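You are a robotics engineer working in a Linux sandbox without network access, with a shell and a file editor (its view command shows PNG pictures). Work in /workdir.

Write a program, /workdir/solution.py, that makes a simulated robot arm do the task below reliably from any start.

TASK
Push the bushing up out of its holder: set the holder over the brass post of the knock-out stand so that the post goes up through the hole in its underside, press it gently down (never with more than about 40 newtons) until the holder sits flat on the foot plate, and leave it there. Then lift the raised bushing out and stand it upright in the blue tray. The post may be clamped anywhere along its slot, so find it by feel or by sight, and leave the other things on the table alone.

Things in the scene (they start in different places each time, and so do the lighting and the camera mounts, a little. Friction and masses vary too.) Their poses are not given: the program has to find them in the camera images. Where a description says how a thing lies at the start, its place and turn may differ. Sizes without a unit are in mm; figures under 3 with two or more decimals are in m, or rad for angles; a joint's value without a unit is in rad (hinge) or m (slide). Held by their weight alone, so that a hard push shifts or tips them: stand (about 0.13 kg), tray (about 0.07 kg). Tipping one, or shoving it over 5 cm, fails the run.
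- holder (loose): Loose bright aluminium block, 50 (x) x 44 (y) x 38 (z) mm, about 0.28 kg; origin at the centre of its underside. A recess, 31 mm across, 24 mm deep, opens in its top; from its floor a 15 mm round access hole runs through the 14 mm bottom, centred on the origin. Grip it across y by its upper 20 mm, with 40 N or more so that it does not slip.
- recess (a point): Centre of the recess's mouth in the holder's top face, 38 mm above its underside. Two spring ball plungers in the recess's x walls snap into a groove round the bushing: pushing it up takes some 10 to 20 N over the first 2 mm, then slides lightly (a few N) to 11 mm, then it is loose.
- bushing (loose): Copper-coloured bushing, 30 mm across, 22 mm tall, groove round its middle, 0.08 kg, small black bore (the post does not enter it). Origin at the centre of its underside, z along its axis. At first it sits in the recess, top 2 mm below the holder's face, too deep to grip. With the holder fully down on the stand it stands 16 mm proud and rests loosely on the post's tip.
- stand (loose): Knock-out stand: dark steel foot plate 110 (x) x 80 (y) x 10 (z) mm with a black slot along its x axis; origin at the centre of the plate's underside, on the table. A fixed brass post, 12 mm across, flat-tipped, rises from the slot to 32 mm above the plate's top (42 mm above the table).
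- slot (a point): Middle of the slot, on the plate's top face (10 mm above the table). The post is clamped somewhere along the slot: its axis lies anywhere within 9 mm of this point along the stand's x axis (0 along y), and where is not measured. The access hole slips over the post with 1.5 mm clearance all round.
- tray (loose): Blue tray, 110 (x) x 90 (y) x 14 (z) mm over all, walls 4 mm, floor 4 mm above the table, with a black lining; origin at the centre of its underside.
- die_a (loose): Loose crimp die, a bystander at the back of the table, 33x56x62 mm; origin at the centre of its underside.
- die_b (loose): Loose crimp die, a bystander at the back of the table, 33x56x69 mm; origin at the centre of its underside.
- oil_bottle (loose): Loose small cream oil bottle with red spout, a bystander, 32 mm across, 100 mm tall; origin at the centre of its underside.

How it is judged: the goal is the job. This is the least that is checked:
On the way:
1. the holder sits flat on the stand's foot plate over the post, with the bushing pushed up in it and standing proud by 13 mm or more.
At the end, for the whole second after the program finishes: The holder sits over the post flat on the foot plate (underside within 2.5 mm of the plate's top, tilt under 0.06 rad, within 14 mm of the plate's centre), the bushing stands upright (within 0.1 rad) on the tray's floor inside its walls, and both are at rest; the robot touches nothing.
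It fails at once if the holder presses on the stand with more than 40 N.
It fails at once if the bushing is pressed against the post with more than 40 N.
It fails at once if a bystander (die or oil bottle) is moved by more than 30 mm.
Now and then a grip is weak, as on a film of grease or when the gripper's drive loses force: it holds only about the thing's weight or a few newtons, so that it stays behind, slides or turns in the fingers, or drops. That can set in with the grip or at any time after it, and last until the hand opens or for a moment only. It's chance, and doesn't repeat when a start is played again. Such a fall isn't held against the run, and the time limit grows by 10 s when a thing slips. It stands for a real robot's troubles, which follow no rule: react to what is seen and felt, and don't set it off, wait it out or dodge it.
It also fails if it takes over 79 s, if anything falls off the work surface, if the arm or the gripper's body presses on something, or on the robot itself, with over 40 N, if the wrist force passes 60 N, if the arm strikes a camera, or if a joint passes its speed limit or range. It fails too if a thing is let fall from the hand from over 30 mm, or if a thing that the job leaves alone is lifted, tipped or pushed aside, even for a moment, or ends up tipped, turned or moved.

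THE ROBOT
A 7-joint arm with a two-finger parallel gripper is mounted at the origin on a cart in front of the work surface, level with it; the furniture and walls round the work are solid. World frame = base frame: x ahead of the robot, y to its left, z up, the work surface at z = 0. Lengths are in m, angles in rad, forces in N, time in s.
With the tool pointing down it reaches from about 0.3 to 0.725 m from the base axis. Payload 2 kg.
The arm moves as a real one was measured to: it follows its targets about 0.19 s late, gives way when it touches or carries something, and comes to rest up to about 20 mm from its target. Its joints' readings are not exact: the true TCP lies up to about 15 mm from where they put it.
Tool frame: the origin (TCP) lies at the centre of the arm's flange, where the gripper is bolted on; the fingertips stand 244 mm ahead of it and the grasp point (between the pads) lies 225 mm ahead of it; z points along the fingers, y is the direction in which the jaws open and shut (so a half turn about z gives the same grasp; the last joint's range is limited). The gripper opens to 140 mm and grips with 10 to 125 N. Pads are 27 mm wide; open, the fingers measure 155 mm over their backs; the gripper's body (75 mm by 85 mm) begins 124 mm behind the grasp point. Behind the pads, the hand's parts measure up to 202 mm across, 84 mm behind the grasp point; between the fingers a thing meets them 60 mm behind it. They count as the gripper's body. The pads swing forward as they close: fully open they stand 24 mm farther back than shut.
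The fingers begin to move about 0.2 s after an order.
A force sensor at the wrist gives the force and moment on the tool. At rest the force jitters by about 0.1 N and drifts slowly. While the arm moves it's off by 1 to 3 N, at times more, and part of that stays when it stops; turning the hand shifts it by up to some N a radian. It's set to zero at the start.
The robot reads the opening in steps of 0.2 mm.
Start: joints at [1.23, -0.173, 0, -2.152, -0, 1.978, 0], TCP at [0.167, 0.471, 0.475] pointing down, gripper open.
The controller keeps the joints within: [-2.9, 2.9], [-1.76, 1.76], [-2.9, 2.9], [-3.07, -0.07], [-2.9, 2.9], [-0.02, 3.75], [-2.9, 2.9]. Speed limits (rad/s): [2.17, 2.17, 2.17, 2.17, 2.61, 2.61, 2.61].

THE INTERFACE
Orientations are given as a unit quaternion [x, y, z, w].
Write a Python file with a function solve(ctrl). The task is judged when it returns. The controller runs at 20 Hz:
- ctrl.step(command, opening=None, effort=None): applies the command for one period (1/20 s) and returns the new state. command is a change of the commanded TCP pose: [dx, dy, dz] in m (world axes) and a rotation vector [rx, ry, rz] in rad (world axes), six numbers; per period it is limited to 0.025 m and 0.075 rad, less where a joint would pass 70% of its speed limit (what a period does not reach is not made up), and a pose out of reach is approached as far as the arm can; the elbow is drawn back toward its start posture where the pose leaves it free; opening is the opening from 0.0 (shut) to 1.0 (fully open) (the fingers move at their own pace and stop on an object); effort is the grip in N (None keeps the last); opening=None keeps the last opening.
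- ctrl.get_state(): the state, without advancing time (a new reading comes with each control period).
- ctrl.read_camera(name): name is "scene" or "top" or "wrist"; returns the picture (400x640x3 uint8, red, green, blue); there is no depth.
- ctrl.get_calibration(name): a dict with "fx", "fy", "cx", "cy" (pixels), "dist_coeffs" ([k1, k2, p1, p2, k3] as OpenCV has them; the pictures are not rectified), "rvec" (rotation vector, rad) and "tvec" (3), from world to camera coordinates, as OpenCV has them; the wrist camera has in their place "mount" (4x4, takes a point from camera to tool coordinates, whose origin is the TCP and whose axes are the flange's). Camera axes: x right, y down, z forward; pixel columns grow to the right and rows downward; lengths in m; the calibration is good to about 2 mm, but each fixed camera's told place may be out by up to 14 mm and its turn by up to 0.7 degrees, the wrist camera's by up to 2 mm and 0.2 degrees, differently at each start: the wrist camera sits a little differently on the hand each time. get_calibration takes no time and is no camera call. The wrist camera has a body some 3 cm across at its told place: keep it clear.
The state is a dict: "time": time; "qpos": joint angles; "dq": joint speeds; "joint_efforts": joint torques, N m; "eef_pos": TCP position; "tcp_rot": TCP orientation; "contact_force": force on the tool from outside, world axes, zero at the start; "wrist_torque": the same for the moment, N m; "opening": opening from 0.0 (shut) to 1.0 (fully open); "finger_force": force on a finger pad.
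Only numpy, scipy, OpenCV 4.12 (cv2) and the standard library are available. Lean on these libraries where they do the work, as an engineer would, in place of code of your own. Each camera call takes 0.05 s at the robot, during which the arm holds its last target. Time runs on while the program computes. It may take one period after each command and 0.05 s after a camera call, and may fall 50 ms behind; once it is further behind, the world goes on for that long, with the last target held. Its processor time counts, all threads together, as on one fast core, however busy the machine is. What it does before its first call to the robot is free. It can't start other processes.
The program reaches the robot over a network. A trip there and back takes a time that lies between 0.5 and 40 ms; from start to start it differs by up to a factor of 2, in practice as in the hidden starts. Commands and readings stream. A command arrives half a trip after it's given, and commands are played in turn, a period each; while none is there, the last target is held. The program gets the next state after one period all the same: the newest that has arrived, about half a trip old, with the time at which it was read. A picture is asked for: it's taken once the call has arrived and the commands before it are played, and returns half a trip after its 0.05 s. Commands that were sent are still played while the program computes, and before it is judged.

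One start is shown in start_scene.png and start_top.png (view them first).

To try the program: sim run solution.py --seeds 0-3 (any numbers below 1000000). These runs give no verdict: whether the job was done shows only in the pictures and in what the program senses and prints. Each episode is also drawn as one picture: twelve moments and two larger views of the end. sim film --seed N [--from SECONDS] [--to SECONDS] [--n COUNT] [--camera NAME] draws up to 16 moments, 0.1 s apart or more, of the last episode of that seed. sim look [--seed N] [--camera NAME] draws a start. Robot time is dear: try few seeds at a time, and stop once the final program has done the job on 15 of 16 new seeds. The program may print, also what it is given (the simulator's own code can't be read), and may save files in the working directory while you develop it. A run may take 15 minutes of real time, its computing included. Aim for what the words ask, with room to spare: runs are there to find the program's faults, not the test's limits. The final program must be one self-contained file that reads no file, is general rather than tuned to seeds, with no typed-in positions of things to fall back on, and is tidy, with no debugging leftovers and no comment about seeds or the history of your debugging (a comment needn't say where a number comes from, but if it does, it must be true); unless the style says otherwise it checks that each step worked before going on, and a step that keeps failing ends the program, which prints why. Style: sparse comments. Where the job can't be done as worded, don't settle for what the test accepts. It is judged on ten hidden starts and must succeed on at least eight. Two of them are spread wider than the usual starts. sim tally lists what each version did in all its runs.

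View /workdir/start_scene.png

View /workdir/start_top.png

```bash
cd /workdir; ls -la; sim --help; sim run --help; sim look --help; sim film --help; nproc; python3 -c "import cv2, scipy; print(cv2.__version__, scipy.__version__)"
```

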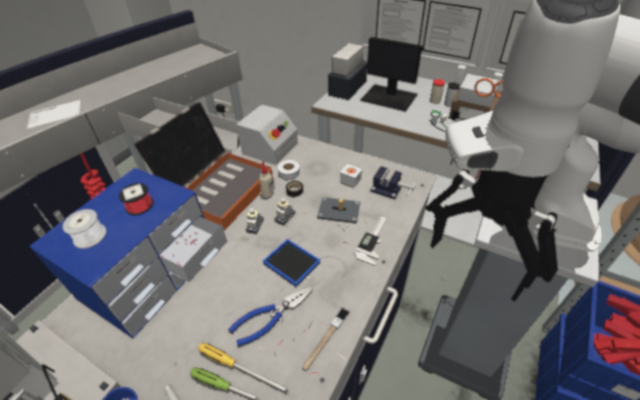

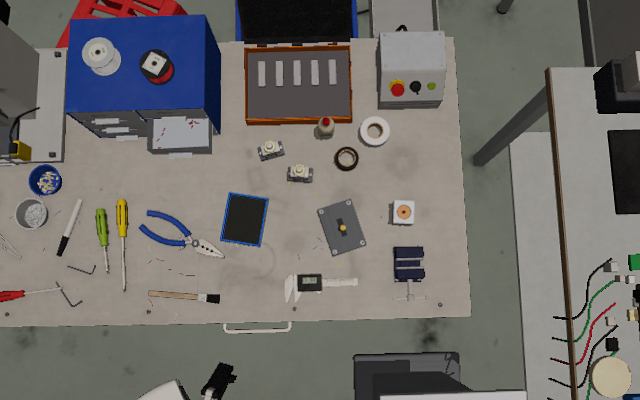

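```text
total 628
drwxr-xr-x  3 agent agent   4096 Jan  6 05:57 .
drwxr-xr-x 23 root  root    4096 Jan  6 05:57 ..
drwxr-xr-x  2 agent agent   4096 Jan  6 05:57 pics
-rw-r--r--  1 agent agent 313007 Jan  1  1970 start_scene.png
-rw-r--r--  1 agent agent 315053 Jan  1  1970 start_top.png
usage: sim [-h] {run,look,film,tally} ...

positional arguments:
  {run,look,film,tally}

options:
  -h, --help            show this help message and exit
usage: sim run [-h] [--seeds SEEDS] [--film] program

positional arguments:
  program

options:
  -h, --help     show this help message and exit
  --seeds SEEDS
  --film
usage: sim look [-h] [--seed SEED] [--camera CAMERA]

options:
  -h, --help       show this help message and exit
  --seed SEED
  --camera CAMERA
usage: sim film [-h] [--seed SEED] [--from START] [--to STOP] [--n N]
                [--camera CAMERA]

options:
  -h, --help       show this help message and exit
  --seed SEED
  --from START
  --to STOP
  --n N
  --camera CAMERA
4
4.12.0 1.16.1
```

```bash
cd /workdir; for s in 1 2 3 4 5 6; do sim look --seed $s --camera top; done; sim look --seed 1 --camera wrist; ls pics
cat > probe.py <<'E'
import numpy as np, cv2
def solve(ctrl):
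    for n in ("scene","top","wrist"):
        print(n, ctrl.get_calibration(n))
    print(ctrl.get_state())
E
sim run probe.py --seeds 1
```

```text
picture: /workdir/pics/look_1.png
picture: /workdir/pics/look_2.png
picture: /workdir/pics/look_3.png
picture: /workdir/pics/look_4.png
picture: /workdir/pics/look_5.png
picture: /workdir/pics/look_6.png
picture: /workdir/pics/look_7.png
look_1.png
look_2.png
look_3.png
look_4.png
look_5.png
look_6.png
look_7.png
seed 1: ran (1.3 s)
  peaks (forces smoothed over 0.04 s; joint_speed as a share of its limit): {'wrist_N': 0.04, 'joint_speed': 0.0}
  printed:
    scene {'fx': 368.0728085630991, 'fy': 368.0728085630991, 'cx': 321.20531093034964, 'cy': 201.56750105507024, 'dist_coeffs': array([-0.07410581,  0.        ,  0.        ,  0.        ,  0.        ]), 'rvec': array([ 0.66102191, -2.6355898 ,  1.12870457]), 'tvec': array([0.64398901, 0.03452248, 0.97715039])}
    top {'fx': 612.0079615820249, 'fy': 612.0079615820249, 'cx': 323.1242429545735, 'cy': 204.00661844345674, 'dist_coeffs': array([-0.0679396,  0.       ,  0.       ,  0.       ,  0.       ]), 'rvec': array([ 2.13725613, -2.17814306,  0.13347545]), 'tvec': array([0.29800948, 0.513569  , 1.29405001])}
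    wrist {'fx': 379.76828073392807, 'fy': 379.76828073392807, 'cx': 324.6863615222849, 'cy': 200.5785189319286, 'dist_coeffs': array([-0.07314033,  0.        ,  0.        ,  0.        ,  0.        ]), 'mount': array([[-7.87821581e-04,  9.69379238e-01,  2.45567246e-01,
            -8.25792740e-02],
           [-9.99999353e-01, -9.65147184e-04,  6.01760101e-04,
            -1.34870407e-02],
           [ 8.20342284e-04, -2.45566613e-01,  9.69379371e-01,
             1.93253695e-02],
           [ 0.00000000e+00,  0.00000000e+00,  0.00000000e+00,
             1.00000000e+00]])}
    {'time': 0.0, 'qpos': array([ 1.23000163e+00, -1.70557553e-01,  1.86043137e-06, -2.15259230e+00,
            2.53074250e-06,  1.97842163e+00, -3.93477956e-06]), 'dq': array([-0.00309325, -0.0005216 ,  0.0036901 ,  0.00279071,  0.00215618,
            0.00297037,  0.00152932]), 'joint_efforts': array([-1.70942798e-02, -2.62317392e+01, -1.71685280e-01,  2.42210788e+01,
            6.67145045e-01,  2.63923843e+00, -2.77865462e-02]), 'eef_pos': array([0.16719864, 0.47147515, 0.47325423]), 'tcp_rot': array([ 0.81677027,  0.57696019, -0.00147613,  0.00104149]), 'contact_force': array([0., 0., 0.]), 'wrist_torque': array([ 0.0022678 , -0.00518863,  0.00153511]), 'finger_force': 0.0, 'opening': 0.9999428571428571}
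1 run
```

```bash
cd /workdir; python3 -c "
import cv2,numpy as np
ims=[cv2.imread(f'pics/look_{i}.png') for i in range(1,7)]
print(ims[0].shape)
cv2.imwrite('m.png',np.vstack([np.hstack(ims[i:i+2]) for i in (0,2,4)]))"
```

View /workdir/m.png

View /workdir/pics/look_7.png

```text
(400, 640, 3)
```

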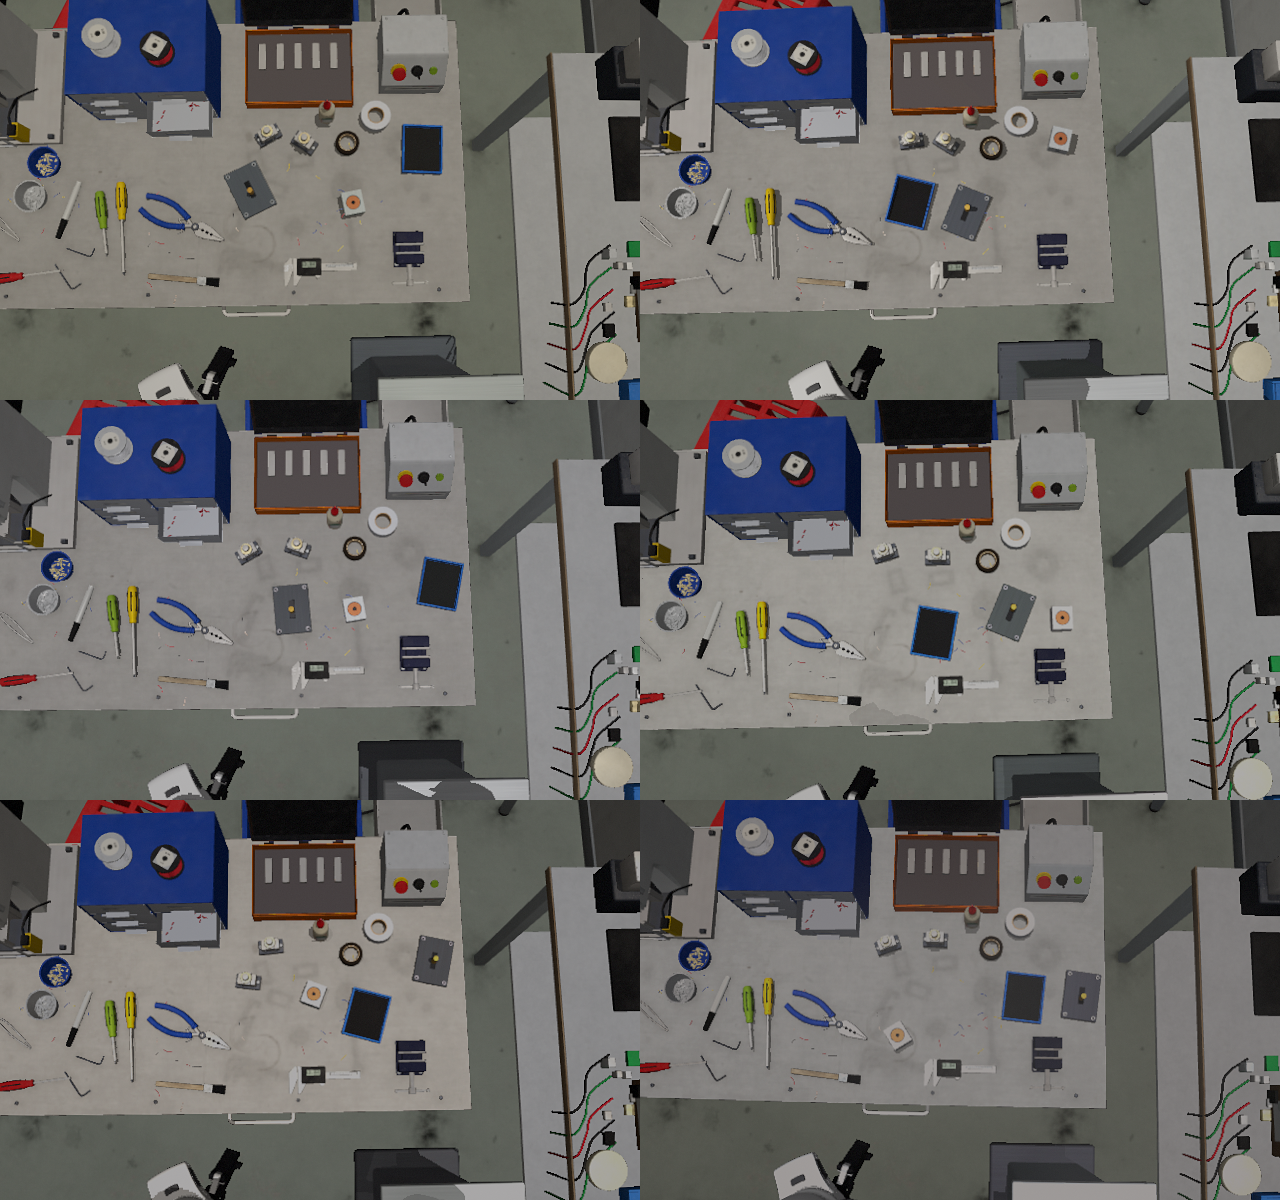

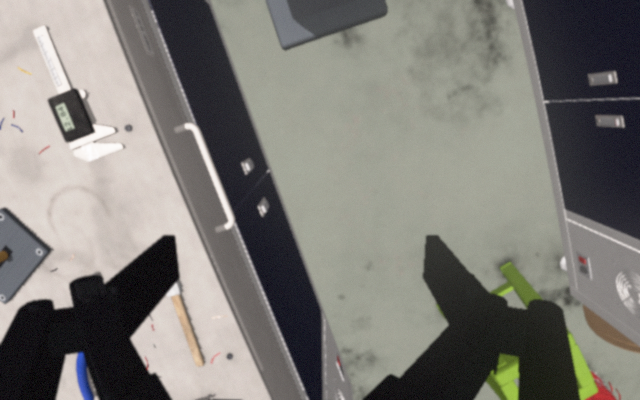

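```bash
cd /workdir; mkdir -p d; cat > probe.py <<'E'
import numpy as np, cv2, pickle
from scipy.spatial.transform import Rotation as R
def solve(ctrl):
    log=[]; shots=[]
    cal={n:ctrl.get_calibration(n) for n in ("scene","top","wrist")}
    top=ctrl.read_camera("top")
    c=cal['top']; K=np.array([[c['fx'],0,c['cx']],[0,c['fy'],c['cy']],[0,0,1]])
    def bp(u,v,z):
        r=cv2.undistortPoints(np.array([[[u,v]]],float),K,c['dist_coeffs'])[0,0]
        Rm=cv2.Rodrigues(c['rvec'])[0]; o=-Rm.T@c['tvec']; d=Rm.T@np.r_[r,1]
        return o+d*(z-o[2])/d[2]
    H=bp(352,202,.038);S=bp(249,189,.01);T=bp(421,149,.014)
    print(H,S,T)
    s=ctrl.get_state(); P=[s['eef_pos'].copy(),R.from_quat(s['tcp_rot'])]
    def step(d,op=None):
        s=ctrl.step(d,op); P[0]=P[0]+d[:3]; P[1]=R.from_rotvec(d[3:])*P[1]
        log.append((s,P[0].copy(),P[1].as_quat()))
    def go(p,yaw,T,op=None,wait=1.0):
        r=R.from_euler('z',yaw)*R.from_euler('x',np.pi)
        dp=np.array(p)-P[0]; dr=(r*P[1].inv()).as_rotvec()
        n=int(T*20); t=np.linspace(0,1,n+1); w=np.diff(10*t**3-15*t**4+6*t**5)
        for k in w: step(np.r_[dp,dr]*k,op)
        for _ in range(int(wait*20)): step(np.zeros(6))
        s=log[-1][0]
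        print(np.round(P[0],4),np.round((s['eef_pos']-P[0])*1000,1),np.round((R.from_quat(s['tcp_rot'])*P[1].inv()).as_rotvec(),4),np.round(s['contact_force'],1))
    def shot():
        shots.append((ctrl.read_camera('wrist'),ctrl.get_state()))
    go([S[0],S[1],.40],0,2.5);shot()
    go([S[0],S[1],.32],0,1,.55);shot()
    go([T[0],T[1],.40],0,2);shot()
    go([H[0],H[1],.40],0,1.5);shot()
    go([H[0],H[1],.32],0,1);shot()
    for d in ([.002,0,0],[.004,0,0],[.008,0,0],[0,0,0],[0,.002,0],[0,.004,0],[0,.008,0],[0,0,0]):
        go(np.array([H[0],H[1],.32])+d,0,.3,wait=.6);shot()
    go([H[0],H[1],.32],0,.3,0.0,wait=1.5);shot()
    pickle.dump((cal,top,log,shots),open('d/p1.pkl','wb'))
E
sim run probe.py --seeds 1; python3 -c "
import pickle,cv2,numpy as np
cal,top,log,shots=pickle.load(open('d/p1.pkl','rb'))
ims=[shots[i][0][...,::-1] for i in (0,1,2,3,4,-1)]
cv2.imwrite('m.png',np.vstack([np.hstack(ims[i:i+2]) for i in (0,2,4)]))"; python3 -c "import matplotlib"
```

View /workdir/m.png

```text
seed 1: ran (24.47 s)
  peaks (forces smoothed over 0.04 s; joint_speed as a share of its limit): {'wrist_N': 1.16, 'joint_speed': 0.3}
  printed:
    [0.52154057 0.22586228 0.038     ] [0.55839175 0.45148271 0.01      ] [0.64053093 0.0680889  0.014     ]
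    [0.5584 0.4515 0.4   ] [-3.2 -1.8 -4.3] [ 0.013  -0.008   0.0196] [-2.   0.2 -0.2]
    [0.5584 0.4515 0.32  ] [ 0.5  0.7 -4.1] [-0.0046  0.0108  0.0179] [-1.8  0.2  0.3]
    [0.6405 0.0681 0.4   ] [ 3.4  2.1 -9. ] [-0.0036 -0.0139 -0.0152] [-2.   0.2  0.2]
    [0.5215 0.2259 0.4   ] [ 6.3  1.2 -4.6] [0.0106 0.0225 0.0172] [-1.6  0.2 -0. ]
    [0.5215 0.2259 0.32  ] [ 1.1 -1.3 -2.3] [0.0108 0.0181 0.0147] [-2.1  0.4  0.6]
    [0.5235 0.2259 0.32  ] [-0.6 -1.9 -2.2] [0.0101 0.0172 0.0135] [-2.1  0.5  0.2]
    [0.5255 0.2259 0.32  ] [-2.2 -2.5 -2.2] [0.0097 0.0164 0.0123] [-2.1  0.4 -0. ]
    [0.5295 0.2259 0.32  ] [-5.2 -3.6 -1.4] [0.01   0.0141 0.0098] [-2.4  0.4  0.1]
    [0.5215 0.2259 0.32  ] [ 1.7 -0.8 -1.4] [0.0099 0.0141 0.0151] [-2.2 -0.1 -0. ]
    [0.5215 0.2279 0.32  ] [ 1.  -1.3 -1.4] [0.0099 0.0141 0.0169] [-2.   0.2  0.1]
    [0.5215 0.2299 0.32  ] [ 0.3 -1.6 -1.4] [0.0098 0.0142 0.0169] [-1.8 -0.1  0.2]
    [0.5215 0.2339 0.32  ] [-1.3 -2.1 -1.4] [0.0097 0.0142 0.017 ] [-1.9 -0.2 -0.1]
    [0.5215 0.2259 0.32  ] [ 1.2  0.3 -1.4] [0.0077 0.0133 0.0063] [-1.9  0.1  0. ]
    [0.5215 0.2259 0.32  ] [ 1.2  0.3 -1.4] [0.0078 0.0133 0.0063] [-1.9  0.2  0.2]
seed 1 drawn, picture: /workdir/pics/film_2_1.png
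1 run
Traceback (most recent call last):
  File "<string>", line 1, in <module>
    import matplotlib
ModuleNotFoundError: No module named 'matplotlib'
```

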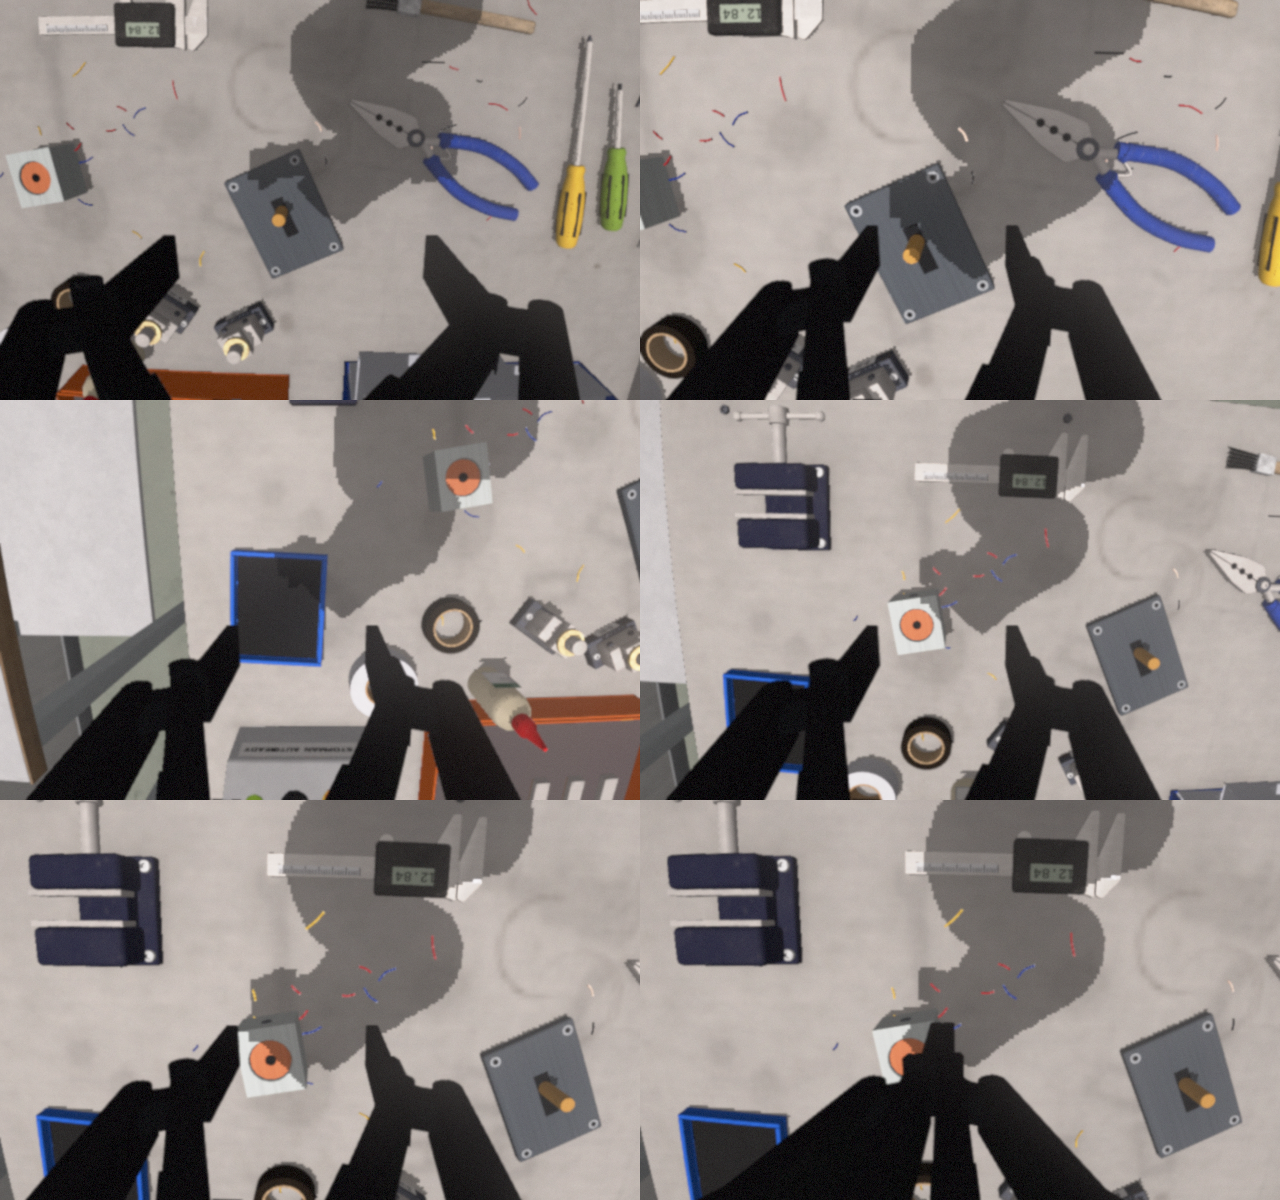

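```bash
cd /workdir; python3 -c "
import pickle,cv2,numpy as np
from scipy.spatial.transform import Rotation as R
cal,top,log,shots=pickle.load(open('d/p1.pkl','rb'))
def cr(im,u,v,r=80): return cv2.resize(im[v-r:v+r,u-r:u+r,::-1],(640,640),interpolation=cv2.INTER_CUBIC)
cv2.imwrite('m.png',np.vstack([np.hstack([cr(shots[1][0],280,240,90),cr(shots[4][0],270,255,60)]),np.hstack([cr(shots[4][0],545,285,90),cr(shots[2][0],280,210,80)])]))
np.set_printoptions(suppress=True,precision=1,linewidth=200)
for s,p,q in log[:120:2]+log[-150:-90]:
  print('%.2f'%s['time'],p*1000,(s['eef_pos']-p)*1000,(R.from_quat(s['tcp_rot'])*R.from_quat(q).inv()).as_rotvec()*1000,s['contact_force'],round(s['opening'],3))
print([round(s['opening'],3) for s,_,_ in log[-36:]])
"
```

View /workdir/m.png

```text
0.12 [167.2 471.5 473.3] [-0.  0.  0.] [-0.   0.   0.1] [ 0.2 -0.  -0. ] 1.0
0.22 [168.  471.4 473.1] [-0.8  0.   0.1] [-0.   0.   2.4] [0.  0.  0.2] 1.0
0.32 [170.6 471.3 472.6] [-3.4  0.2  0.6] [-0.   0.  10.5] [-0.  -0.   0.1] 1.0
0.42 [175.8 471.  471.7] [-8.5  0.4  1.6] [-0.1  0.1 26.9] [-0.1  0.3  0. ] 1.0
0.52 [184.3 470.6 470.1] [-15.8   0.5   2.9] [-0.5  0.8 51.3] [-0.9  0.4  0.3] 1.0
0.62 [196.3 470.  467.8] [-24.1   0.    4.2] [-1.9  2.7 81.2] [-0.6  0.4  0.1] 1.0
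0.72 [211.9 469.2 464.9] [-32.4  -1.1   5.2] [ -3.9   5.2 109.4] [-0.9  0.2 -0.5] 1.0
0.82 [231.  468.2 461.3] [-40.4  -2.7   5.9] [ -3.2   6.8 134.9] [-1.   0.8 -0.2] 1.0
0.92 [253.2 467.1 457.2] [-47.8  -4.3   6.5] [ -1.7   8.1 157.9] [-1.3  0.3 -0.1] 1.0
1.02 [278.1 465.8 452.5] [-54.4  -5.3   7.6] [  0.    8.6 178.4] [-0.8 -0.5  0.4] 1.0
1.12 [305.1 464.4 447.4] [-59.9  -6.    8.9] [  1.5   8.2 195.7] [-1.3 -0.1 -0.2] 1.0
1.22 [333.6 463.  442.1] [-64.1  -6.6  10.1] [  1.9   6.6 209.3] [-1.1  0.1  0.1] 1.0
1.32 [362.8 461.5 436.6] [-67.   -7.2  10.9] [  0.7   3.7 218.7] [-1.  -0.2  1. ] 1.0
1.42 [392.  460.  431.2] [-68.4  -7.9  11.3] [ -2.5  -0.4 223.8] [-0.5  0.  -0.1] 1.0
1.52 [420.5 458.5 425.8] [-68.3  -8.5  11.4] [ -5.4  -2.7 223.2] [-1.  -0.7  0.4] 1.0
1.62 [447.5 457.2 420.8] [-66.7  -8.8  11. ] [ -5.3  -3.9 217.1] [-1.8  1.2 -0.6] 1.0
1.72 [472.4 455.9 416.1] [-63.4  -8.9  10.2] [ -3.2  -6.7 206.1] [-1.8 -0.4 -0.1] 1.0
1.82 [494.6 454.7 411.9] [-58.5  -8.8   8.8] [  0.1 -11.5 190.8] [-1.3  0.5  0.6] 1.0
1.92 [513.7 453.8 408.4] [-52.2  -8.4   6.8] [  3.6 -17.6 171.9] [-1.1  0.   0.6] 1.0
2.02 [529.3 453.  405.5] [-45.1  -8.2   4.6] [  3.9 -20.1 150.3] [-1.5  0.1 -0.5] 1.0
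2.12 [541.3 452.4 403.2] [-37.6  -7.8   2.4] [  2.5 -20.3 126.9] [-1.5  0.  -0.4] 1.0
2.22 [549.8 451.9 401.6] [-29.7  -7.4   0.5] [  0.8 -20.2 103. ] [-0.7 -0.1 -0.5] 1.0
2.32 [555.  451.7 400.6] [-21.9  -7.   -1.3] [ -1.3 -20.4  79.7] [-1.   0.3  0.1] 1.0
2.42 [557.6 451.5 400.1] [-14.7  -6.5  -2.7] [ -3.8 -21.3  58.8] [-1.4 -0.2  0.3] 1.0
2.52 [558.4 451.5 400. ] [-8.8 -5.9 -3.9] [ -6.4 -22.7  42. ] [-1.8  0.1  0.3] 1.0
2.62 [558.4 451.5 400. ] [-5.2 -5.  -4.5] [ -6.8 -22.9  31.3] [-1.4  0.2  0.2] 1.0
2.72 [558.4 451.5 400. ] [-3.8 -3.9 -4.7] [ -5.1 -21.6  26.2] [-1.8  0.2 -0.1] 1.0
2.82 [558.4 451.5 400. ] [-3.5 -2.9 -4.5] [ -2.3 -19.7  24. ] [-2.2  0.2  0. ] 1.0
2.92 [558.4 451.5 400. ] [-3.6 -2.3 -4.1] [  0.7 -17.7  22.9] [-2.2  0.1 -0. ] 1.0
3.02 [558.4 451.5 400. ] [-3.6 -2.  -3.8] [  3.6 -15.8  22. ] [-2.   0.2  0. ] 1.0
3.12 [558.4 451.5 400. ] [-3.5 -2.  -3.8] [  6.3 -13.8  21.3] [-1.8  0.2  0.1] 1.0
3.22 [558.4 451.5 400. ] [-3.4 -2.  -3.9] [  8.8 -11.8  20.6] [-1.8  0.2  0. ] 1.0
3.32 [558.4 451.5 400. ] [-3.3 -2.  -4.1] [11.1 -9.8 20. ] [-2.   0.2 -0. ] 1.0
3.42 [558.4 451.5 400. ] [-3.2 -1.9 -4.2] [12.6 -8.5 19.7] [-1.9  0.3  0.2] 1.0
3.52 [558.4 451.5 400. ] [-3.2 -1.9 -4.2] [13.  -8.1 19.6] [-2.1  0.2  0.1] 1.0
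3.69 [558.4 451.5 399.9] [-3.1 -1.8 -4.2] [13.  -7.9 19.6] [-1.9  0.2 -0. ] 1.0
3.79 [558.4 451.5 397.9] [-3.1 -1.8 -2.2] [13.2 -7.7 19.5] [-1.9  0.4 -0.1] 1.0
3.89 [558.4 451.5 391.7] [-3.1 -1.7  3.8] [13.  -7.6 19.5] [-1.8  0.3 -0.2] 0.971
3.99 [558.4 451.5 381.2] [-3.  -1.7 13.4] [12.2 -6.5 19.5] [-2.3  0.3  0.2] 0.796
4.09 [558.4 451.5 367.5] [-2.8 -1.5 23.6] [ 9.1 -2.5 19.3] [-1.8  0.5  0.1] 0.617
4.19 [558.4 451.5 352.5] [-2.2 -1.2 30.9] [ 3.5  4.5 18.8] [-2.2 -0.4  1. ] 0.55
4.29 [558.4 451.5 338.8] [-1.2 -0.6 32.5] [ 0.9  7.2 18.3] [-1.8  0.5  1.3] 0.55
4.39 [558.4 451.5 328.3] [-0.4 -0.2 27.6] [-1.   8.5 18. ] [-2. -0.  1.] 0.55
4.49 [558.4 451.5 322.1] [ 0.   0.1 17.9] [-3.   9.9 17.9] [-1.7  0.5  0.1] 0.55
4.59 [558.4 451.5 320.1] [0.2 0.3 7. ] [-4.9 11.2 17.9] [-2.  -0.1 -0.3] 0.55
4.69 [558.4 451.5 320. ] [ 0.2  0.4 -0.9] [-6.1 12.  18. ] [-1.7 -0.2 -1. ] 0.55
4.79 [558.4 451.5 320. ] [ 0.2  0.5 -3.7] [-6.2 12.1 18.1] [-1.9  0.3 -0.2] 0.55
4.89 [558.4 451.5 320. ] [ 0.3  0.7 -3.8] [-5.2 11.2 18. ] [-1.7  0.4  0.2] 0.55
4.99 [558.4 451.5 320. ] [ 0.4  0.7 -3.8] [-4.8 10.8 17.9] [-1.9 -0.1  0.3] 0.55
5.09 [558.4 451.5 320. ] [ 0.4  0.7 -3.8] [-4.7 10.7 17.9] [-1.9 -0.   0.5] 0.55
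5.19 [558.4 451.5 320. ] [ 0.5  0.7 -3.9] [-4.6 10.7 17.9] [-1.8  0.1  0.6] 0.55
5.29 [558.4 451.5 320. ] [ 0.5  0.7 -3.9] [-4.6 10.7 17.9] [-1.9  0.2  0.5] 0.55
5.39 [558.4 451.5 320. ] [ 0.5  0.7 -4. ] [-4.6 10.8 17.9] [-1.8  0.2  0.4] 0.55
5.49 [558.4 451.5 320. ] [ 0.5  0.7 -4. ] [-4.6 10.8 17.9] [-1.6  0.1  0.3] 0.55
5.59 [558.4 451.5 320. ] [ 0.5  0.7 -4.1] [-4.6 10.8 17.9] [-1.7  0.2  0.4] 0.55
5.78 [558.4 451.4 320. ] [ 0.5  0.7 -4.2] [-4.6 10.9 17.9] [-2.   0.3  0.6] 0.55
5.88 [558.7 450.  320.3] [ 0.2  2.1 -4.5] [-4.5 11.  17.8] [-2.  -0.   0.5] 0.55
5.97 [559.7 445.3 321.3] [-0.7  6.7 -5.5] [-4.6 10.9 17.9] [-2.3  0.3  0.5] 0.55
6.08 [561.7 436.  323.2] [-2.  15.3 -7.4] [-4.8 10.4 17.1] [-2.   0.3  0.7] 0.55
6.17 [564.9 421.2 326.3] [ -3.   27.3 -10.5] [-5.3  9.2 13.2] [-2.6  0.8  0.1] 0.55
15.08 [525.5 225.9 320. ] [-2.2 -2.6 -2.2] [ 9.8 16.4 12.1] [-2.1  0.3  0.2] 0.55
15.13 [525.5 225.9 320. ] [-2.2 -2.6 -2.2] [ 9.8 16.4 12.1] [-2.   0.4  0.2] 0.55
15.18 [525.5 225.9 320. ] [-2.2 -2.6 -2.2] [ 9.8 16.4 12.2] [-2.1  0.3  0.1] 0.55
15.23 [525.5 225.9 320. ] [-2.2 -2.5 -2.2] [ 9.8 16.4 12.2] [-2.2  0.5  0.3] 0.55
15.28 [525.5 225.9 320. ] [-2.2 -2.5 -2.2] [ 9.7 16.4 12.3] [-2.2  0.3 -0. ] 0.55
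15.33 [525.5 225.9 320. ] [-2.2 -2.5 -2.2] [ 9.7 16.4 12.3] [-2.1  0.4 -0. ] 0.55
15.47 [525.7 225.9 320. ] [-2.4 -2.5 -2.2] [ 9.6 16.4 12.3] [-2.   0.3  0.1] 0.55
15.52 [526.4 225.9 320. ] [-3.1 -2.5 -2.2] [ 9.6 16.3 12.3] [-1.9  0.4  0. ] 0.55
15.57 [527.5 225.9 320. ] [-4.3 -2.5 -2.2] [ 9.6 16.3 12.3] [-2.1  0.4 -0. ] 0.55
15.62 [528.7 225.9 320. ] [-5.4 -2.5 -2.2] [ 9.6 16.3 12.2] [-2.1  0.4  0.1] 0.55
15.67 [529.4 225.9 320. ] [-6.  -2.6 -2.2] [ 9.6 16.2 12.1] [-2.3  0.4 -0. ] 0.55
15.72 [529.5 225.9 320. ] [-6.1 -2.7 -2.2] [ 9.7 15.9 11.8] [-2.   0.5 -0.1] 0.55
15.77 [529.5 225.9 320. ] [-5.9 -3.  -2.1] [ 9.7 15.7 11.4] [-2.1  0.6 -0.2] 0.55
15.82 [529.5 225.9 320. ] [-5.7 -3.2 -2. ] [ 9.7 15.3 10.9] [-2.1  0.4 -0.3] 0.55
15.87 [529.5 225.9 320. ] [-5.5 -3.4 -1.8] [ 9.8 14.9 10.4] [-2.3  0.1 -0.1] 0.55
15.92 [529.5 225.9 320. ] [-5.4 -3.5 -1.6] [ 9.9 14.6 10.1] [-2.2  0.5 -0.1] 0.55
15.97 [529.5 225.9 320. ] [-5.2 -3.6 -1.5] [ 9.9 14.3  9.9] [-2.4  0.4  0. ] 0.55
16.02 [529.5 225.9 320. ] [-5.2 -3.6 -1.5] [10.  14.2  9.8] [-2.3  0.2  0.1] 0.55
16.07 [529.5 225.9 320. ] [-5.2 -3.6 -1.4] [10.  14.1  9.8] [-2.5  0.3 -0. ] 0.55
16.12 [529.5 225.9 320. ] [-5.2 -3.6 -1.4] [10.  14.1  9.8] [-2.5  0.3 -0.1] 0.55
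16.17 [529.5 225.9 320. ] [-5.2 -3.6 -1.4] [10.  14.1  9.8] [-2.4  0.2  0.1] 0.55
16.22 [529.5 225.9 320. ] [-5.2 -3.6 -1.4] [10.  14.1  9.8] [-2.4  0.   0.1] 0.55
16.27 [529.5 225.9 320. ] [-5.2 -3.6 -1.4] [10.  14.1  9.8] [-2.6  0.2  0.1] 0.55
16.32 [529.5 225.9 320. ] [-5.2 -3.6 -1.4] [10.  14.1  9.8] [-2.4  0.4  0.1] 0.55
16.44 [529.3 225.9 320. ] [-4.9 -3.6 -1.4] [10.  14.1  9.8] [-2.4  0.2 -0. ] 0.55
16.49 [527.9 225.9 320. ] [-3.5 -3.6 -1.4] [10.  14.1  9.8] [-2.6  0.3  0.2] 0.55
16.54 [525.5 225.9 320. ] [-1.2 -3.6 -1.4] [10.  14.1  9.9] [-2.6  0.1  0.2] 0.55
16.59 [523.2 225.9 320. ] [ 1.1 -3.5 -1.4] [10.  14.1  9.9] [-2.4  0.1  0. ] 0.55
16.64 [521.8 225.9 320. ] [ 2.5 -3.4 -1.4] [10.  14.1 10.2] [-2.1  0.1  0. ] 0.55
16.69 [521.5 225.9 320. ] [ 2.6 -3.1 -1.4] [10.  14.1 10.7] [-2.3 -0.1  0.3] 0.55
16.74 [521.5 225.9 320. ] [ 2.4 -2.6 -1.4] [10.  14.1 11.6] [-2.2  0.3  0.3] 0.55
16.79 [521.5 225.9 320. ] [ 2.2 -2.1 -1.4] [10.  14.1 12.6] [-2.3  0.   0. ] 0.55
16.84 [521.5 225.9 320. ] [ 2.  -1.6 -1.4] [10.  14.1 13.6] [-2.1  0.2 -0.1] 0.55
16.89 [521.5 225.9 320. ] [ 1.8 -1.2 -1.4] [10.  14.1 14.4] [-2.   0.2  0. ] 0.55
16.94 [521.5 225.9 320. ] [ 1.7 -0.9 -1.4] [10.  14.1 14.9] [-2.2  0.2  0.2] 0.55
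16.99 [521.5 225.9 320. ] [ 1.7 -0.8 -1.4] [10.  14.1 15.1] [-2.2  0.1 -0. ] 0.55
17.04 [521.5 225.9 320. ] [ 1.6 -0.8 -1.4] [10.  14.1 15.2] [-2.3 -0.2 -0.1] 0.55
17.09 [521.5 225.9 320. ] [ 1.6 -0.8 -1.4] [10.  14.1 15.2] [-2.2 -0.1 -0. ] 0.55
17.14 [521.5 225.9 320. ] [ 1.7 -0.8 -1.4] [10.  14.1 15.2] [-2.2 -0.1 -0. ] 0.55
17.19 [521.5 225.9 320. ] [ 1.7 -0.8 -1.4] [10.  14.1 15.1] [-2.2  0.2 -0.1] 0.55
17.24 [521.5 225.9 320. ] [ 1.7 -0.8 -1.4] [ 9.9 14.1 15.1] [-2.1  0.1 -0.1] 0.55
17.29 [521.5 225.9 320. ] [ 1.7 -0.8 -1.4] [ 9.9 14.1 15.1] [-2.2 -0.1 -0. ] 0.55
17.42 [521.5 225.9 320. ] [ 1.7 -0.9 -1.4] [ 9.9 14.1 15.1] [-2.3  0.2  0. ] 0.55
17.47 [521.5 226.3 320. ] [ 1.7 -1.3 -1.4] [ 9.9 14.1 15. ] [-2.2  0.1  0. ] 0.55
17.52 [521.5 226.9 320. ] [ 1.7 -1.9 -1.4] [ 9.9 14.1 15. ] [-2.1 -0.   0. ] 0.55
17.57 [521.5 227.4 320. ] [ 1.7 -2.4 -1.4] [ 9.9 14.1 15. ] [-2.1 -0.   0.2] 0.55
17.62 [521.5 227.8 320. ] [ 1.7 -2.7 -1.4] [ 9.9 14.1 15.1] [-2.2  0.1 -0. ] 0.55
17.67 [521.5 227.9 320. ] [ 1.6 -2.7 -1.4] [ 9.9 14.1 15.4] [-2.2  0.   0. ] 0.55
17.72 [521.5 227.9 320. ] [ 1.5 -2.4 -1.4] [ 9.9 14.1 15.8] [-2.   0.3 -0.1] 0.55
17.77 [521.5 227.9 320. ] [ 1.4 -2.1 -1.4] [ 9.9 14.1 16.2] [-2.3  0.2  0.1] 0.55
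17.82 [521.5 227.9 320. ] [ 1.2 -1.8 -1.4] [ 9.9 14.1 16.4] [-2.2  0.3 -0. ] 0.55
17.87 [521.5 227.9 320. ] [ 1.1 -1.6 -1.4] [ 9.9 14.1 16.6] [-1.8  0.4  0.3] 0.55
17.92 [521.5 227.9 320. ] [ 1.1 -1.4 -1.4] [ 9.9 14.1 16.8] [-1.8  0.4  0.2] 0.55
17.97 [521.5 227.9 320. ] [ 1.  -1.3 -1.4] [ 9.9 14.1 16.9] [-1.9  0.4  0.2] 0.55
18.02 [521.5 227.9 320. ] [ 1.  -1.3 -1.4] [ 9.9 14.1 16.9] [-2.1  0.3  0.2] 0.55
18.07 [521.5 227.9 320. ] [ 1.  -1.3 -1.4] [ 9.9 14.1 16.9] [-2.1  0.4  0.2] 0.55
18.12 [521.5 227.9 320. ] [ 1.  -1.3 -1.4] [ 9.9 14.1 16.9] [-1.9  0.2  0.2] 0.55
18.17 [521.5 227.9 320. ] [ 1.  -1.3 -1.4] [ 9.9 14.1 16.9] [-2.1  0.2  0.2] 0.55
18.22 [521.5 227.9 320. ] [ 1.  -1.3 -1.4] [ 9.9 14.1 16.9] [-2.   0.3  0.3] 0.55
18.27 [521.5 227.9 320. ] [ 1.  -1.3 -1.4] [ 9.9 14.1 16.9] [-2.   0.2  0.1] 0.55
[0.55, 0.55, 0.55, 0.55, 0.521, 0.435, 0.345, 0.256, 0.168, 0.078, 0.007, 0.0, 0.0, 0.0, 0.0, 0.0, 0.0, 0.0, 0.0, 0.0, 0.0, 0.0, 0.0, 0.0, 0.0, 0.0, 0.0, 0.0, 0.0, 0.0, 0.0, 0.0, 0.0, 0.0, 0.0, 0.0]
```

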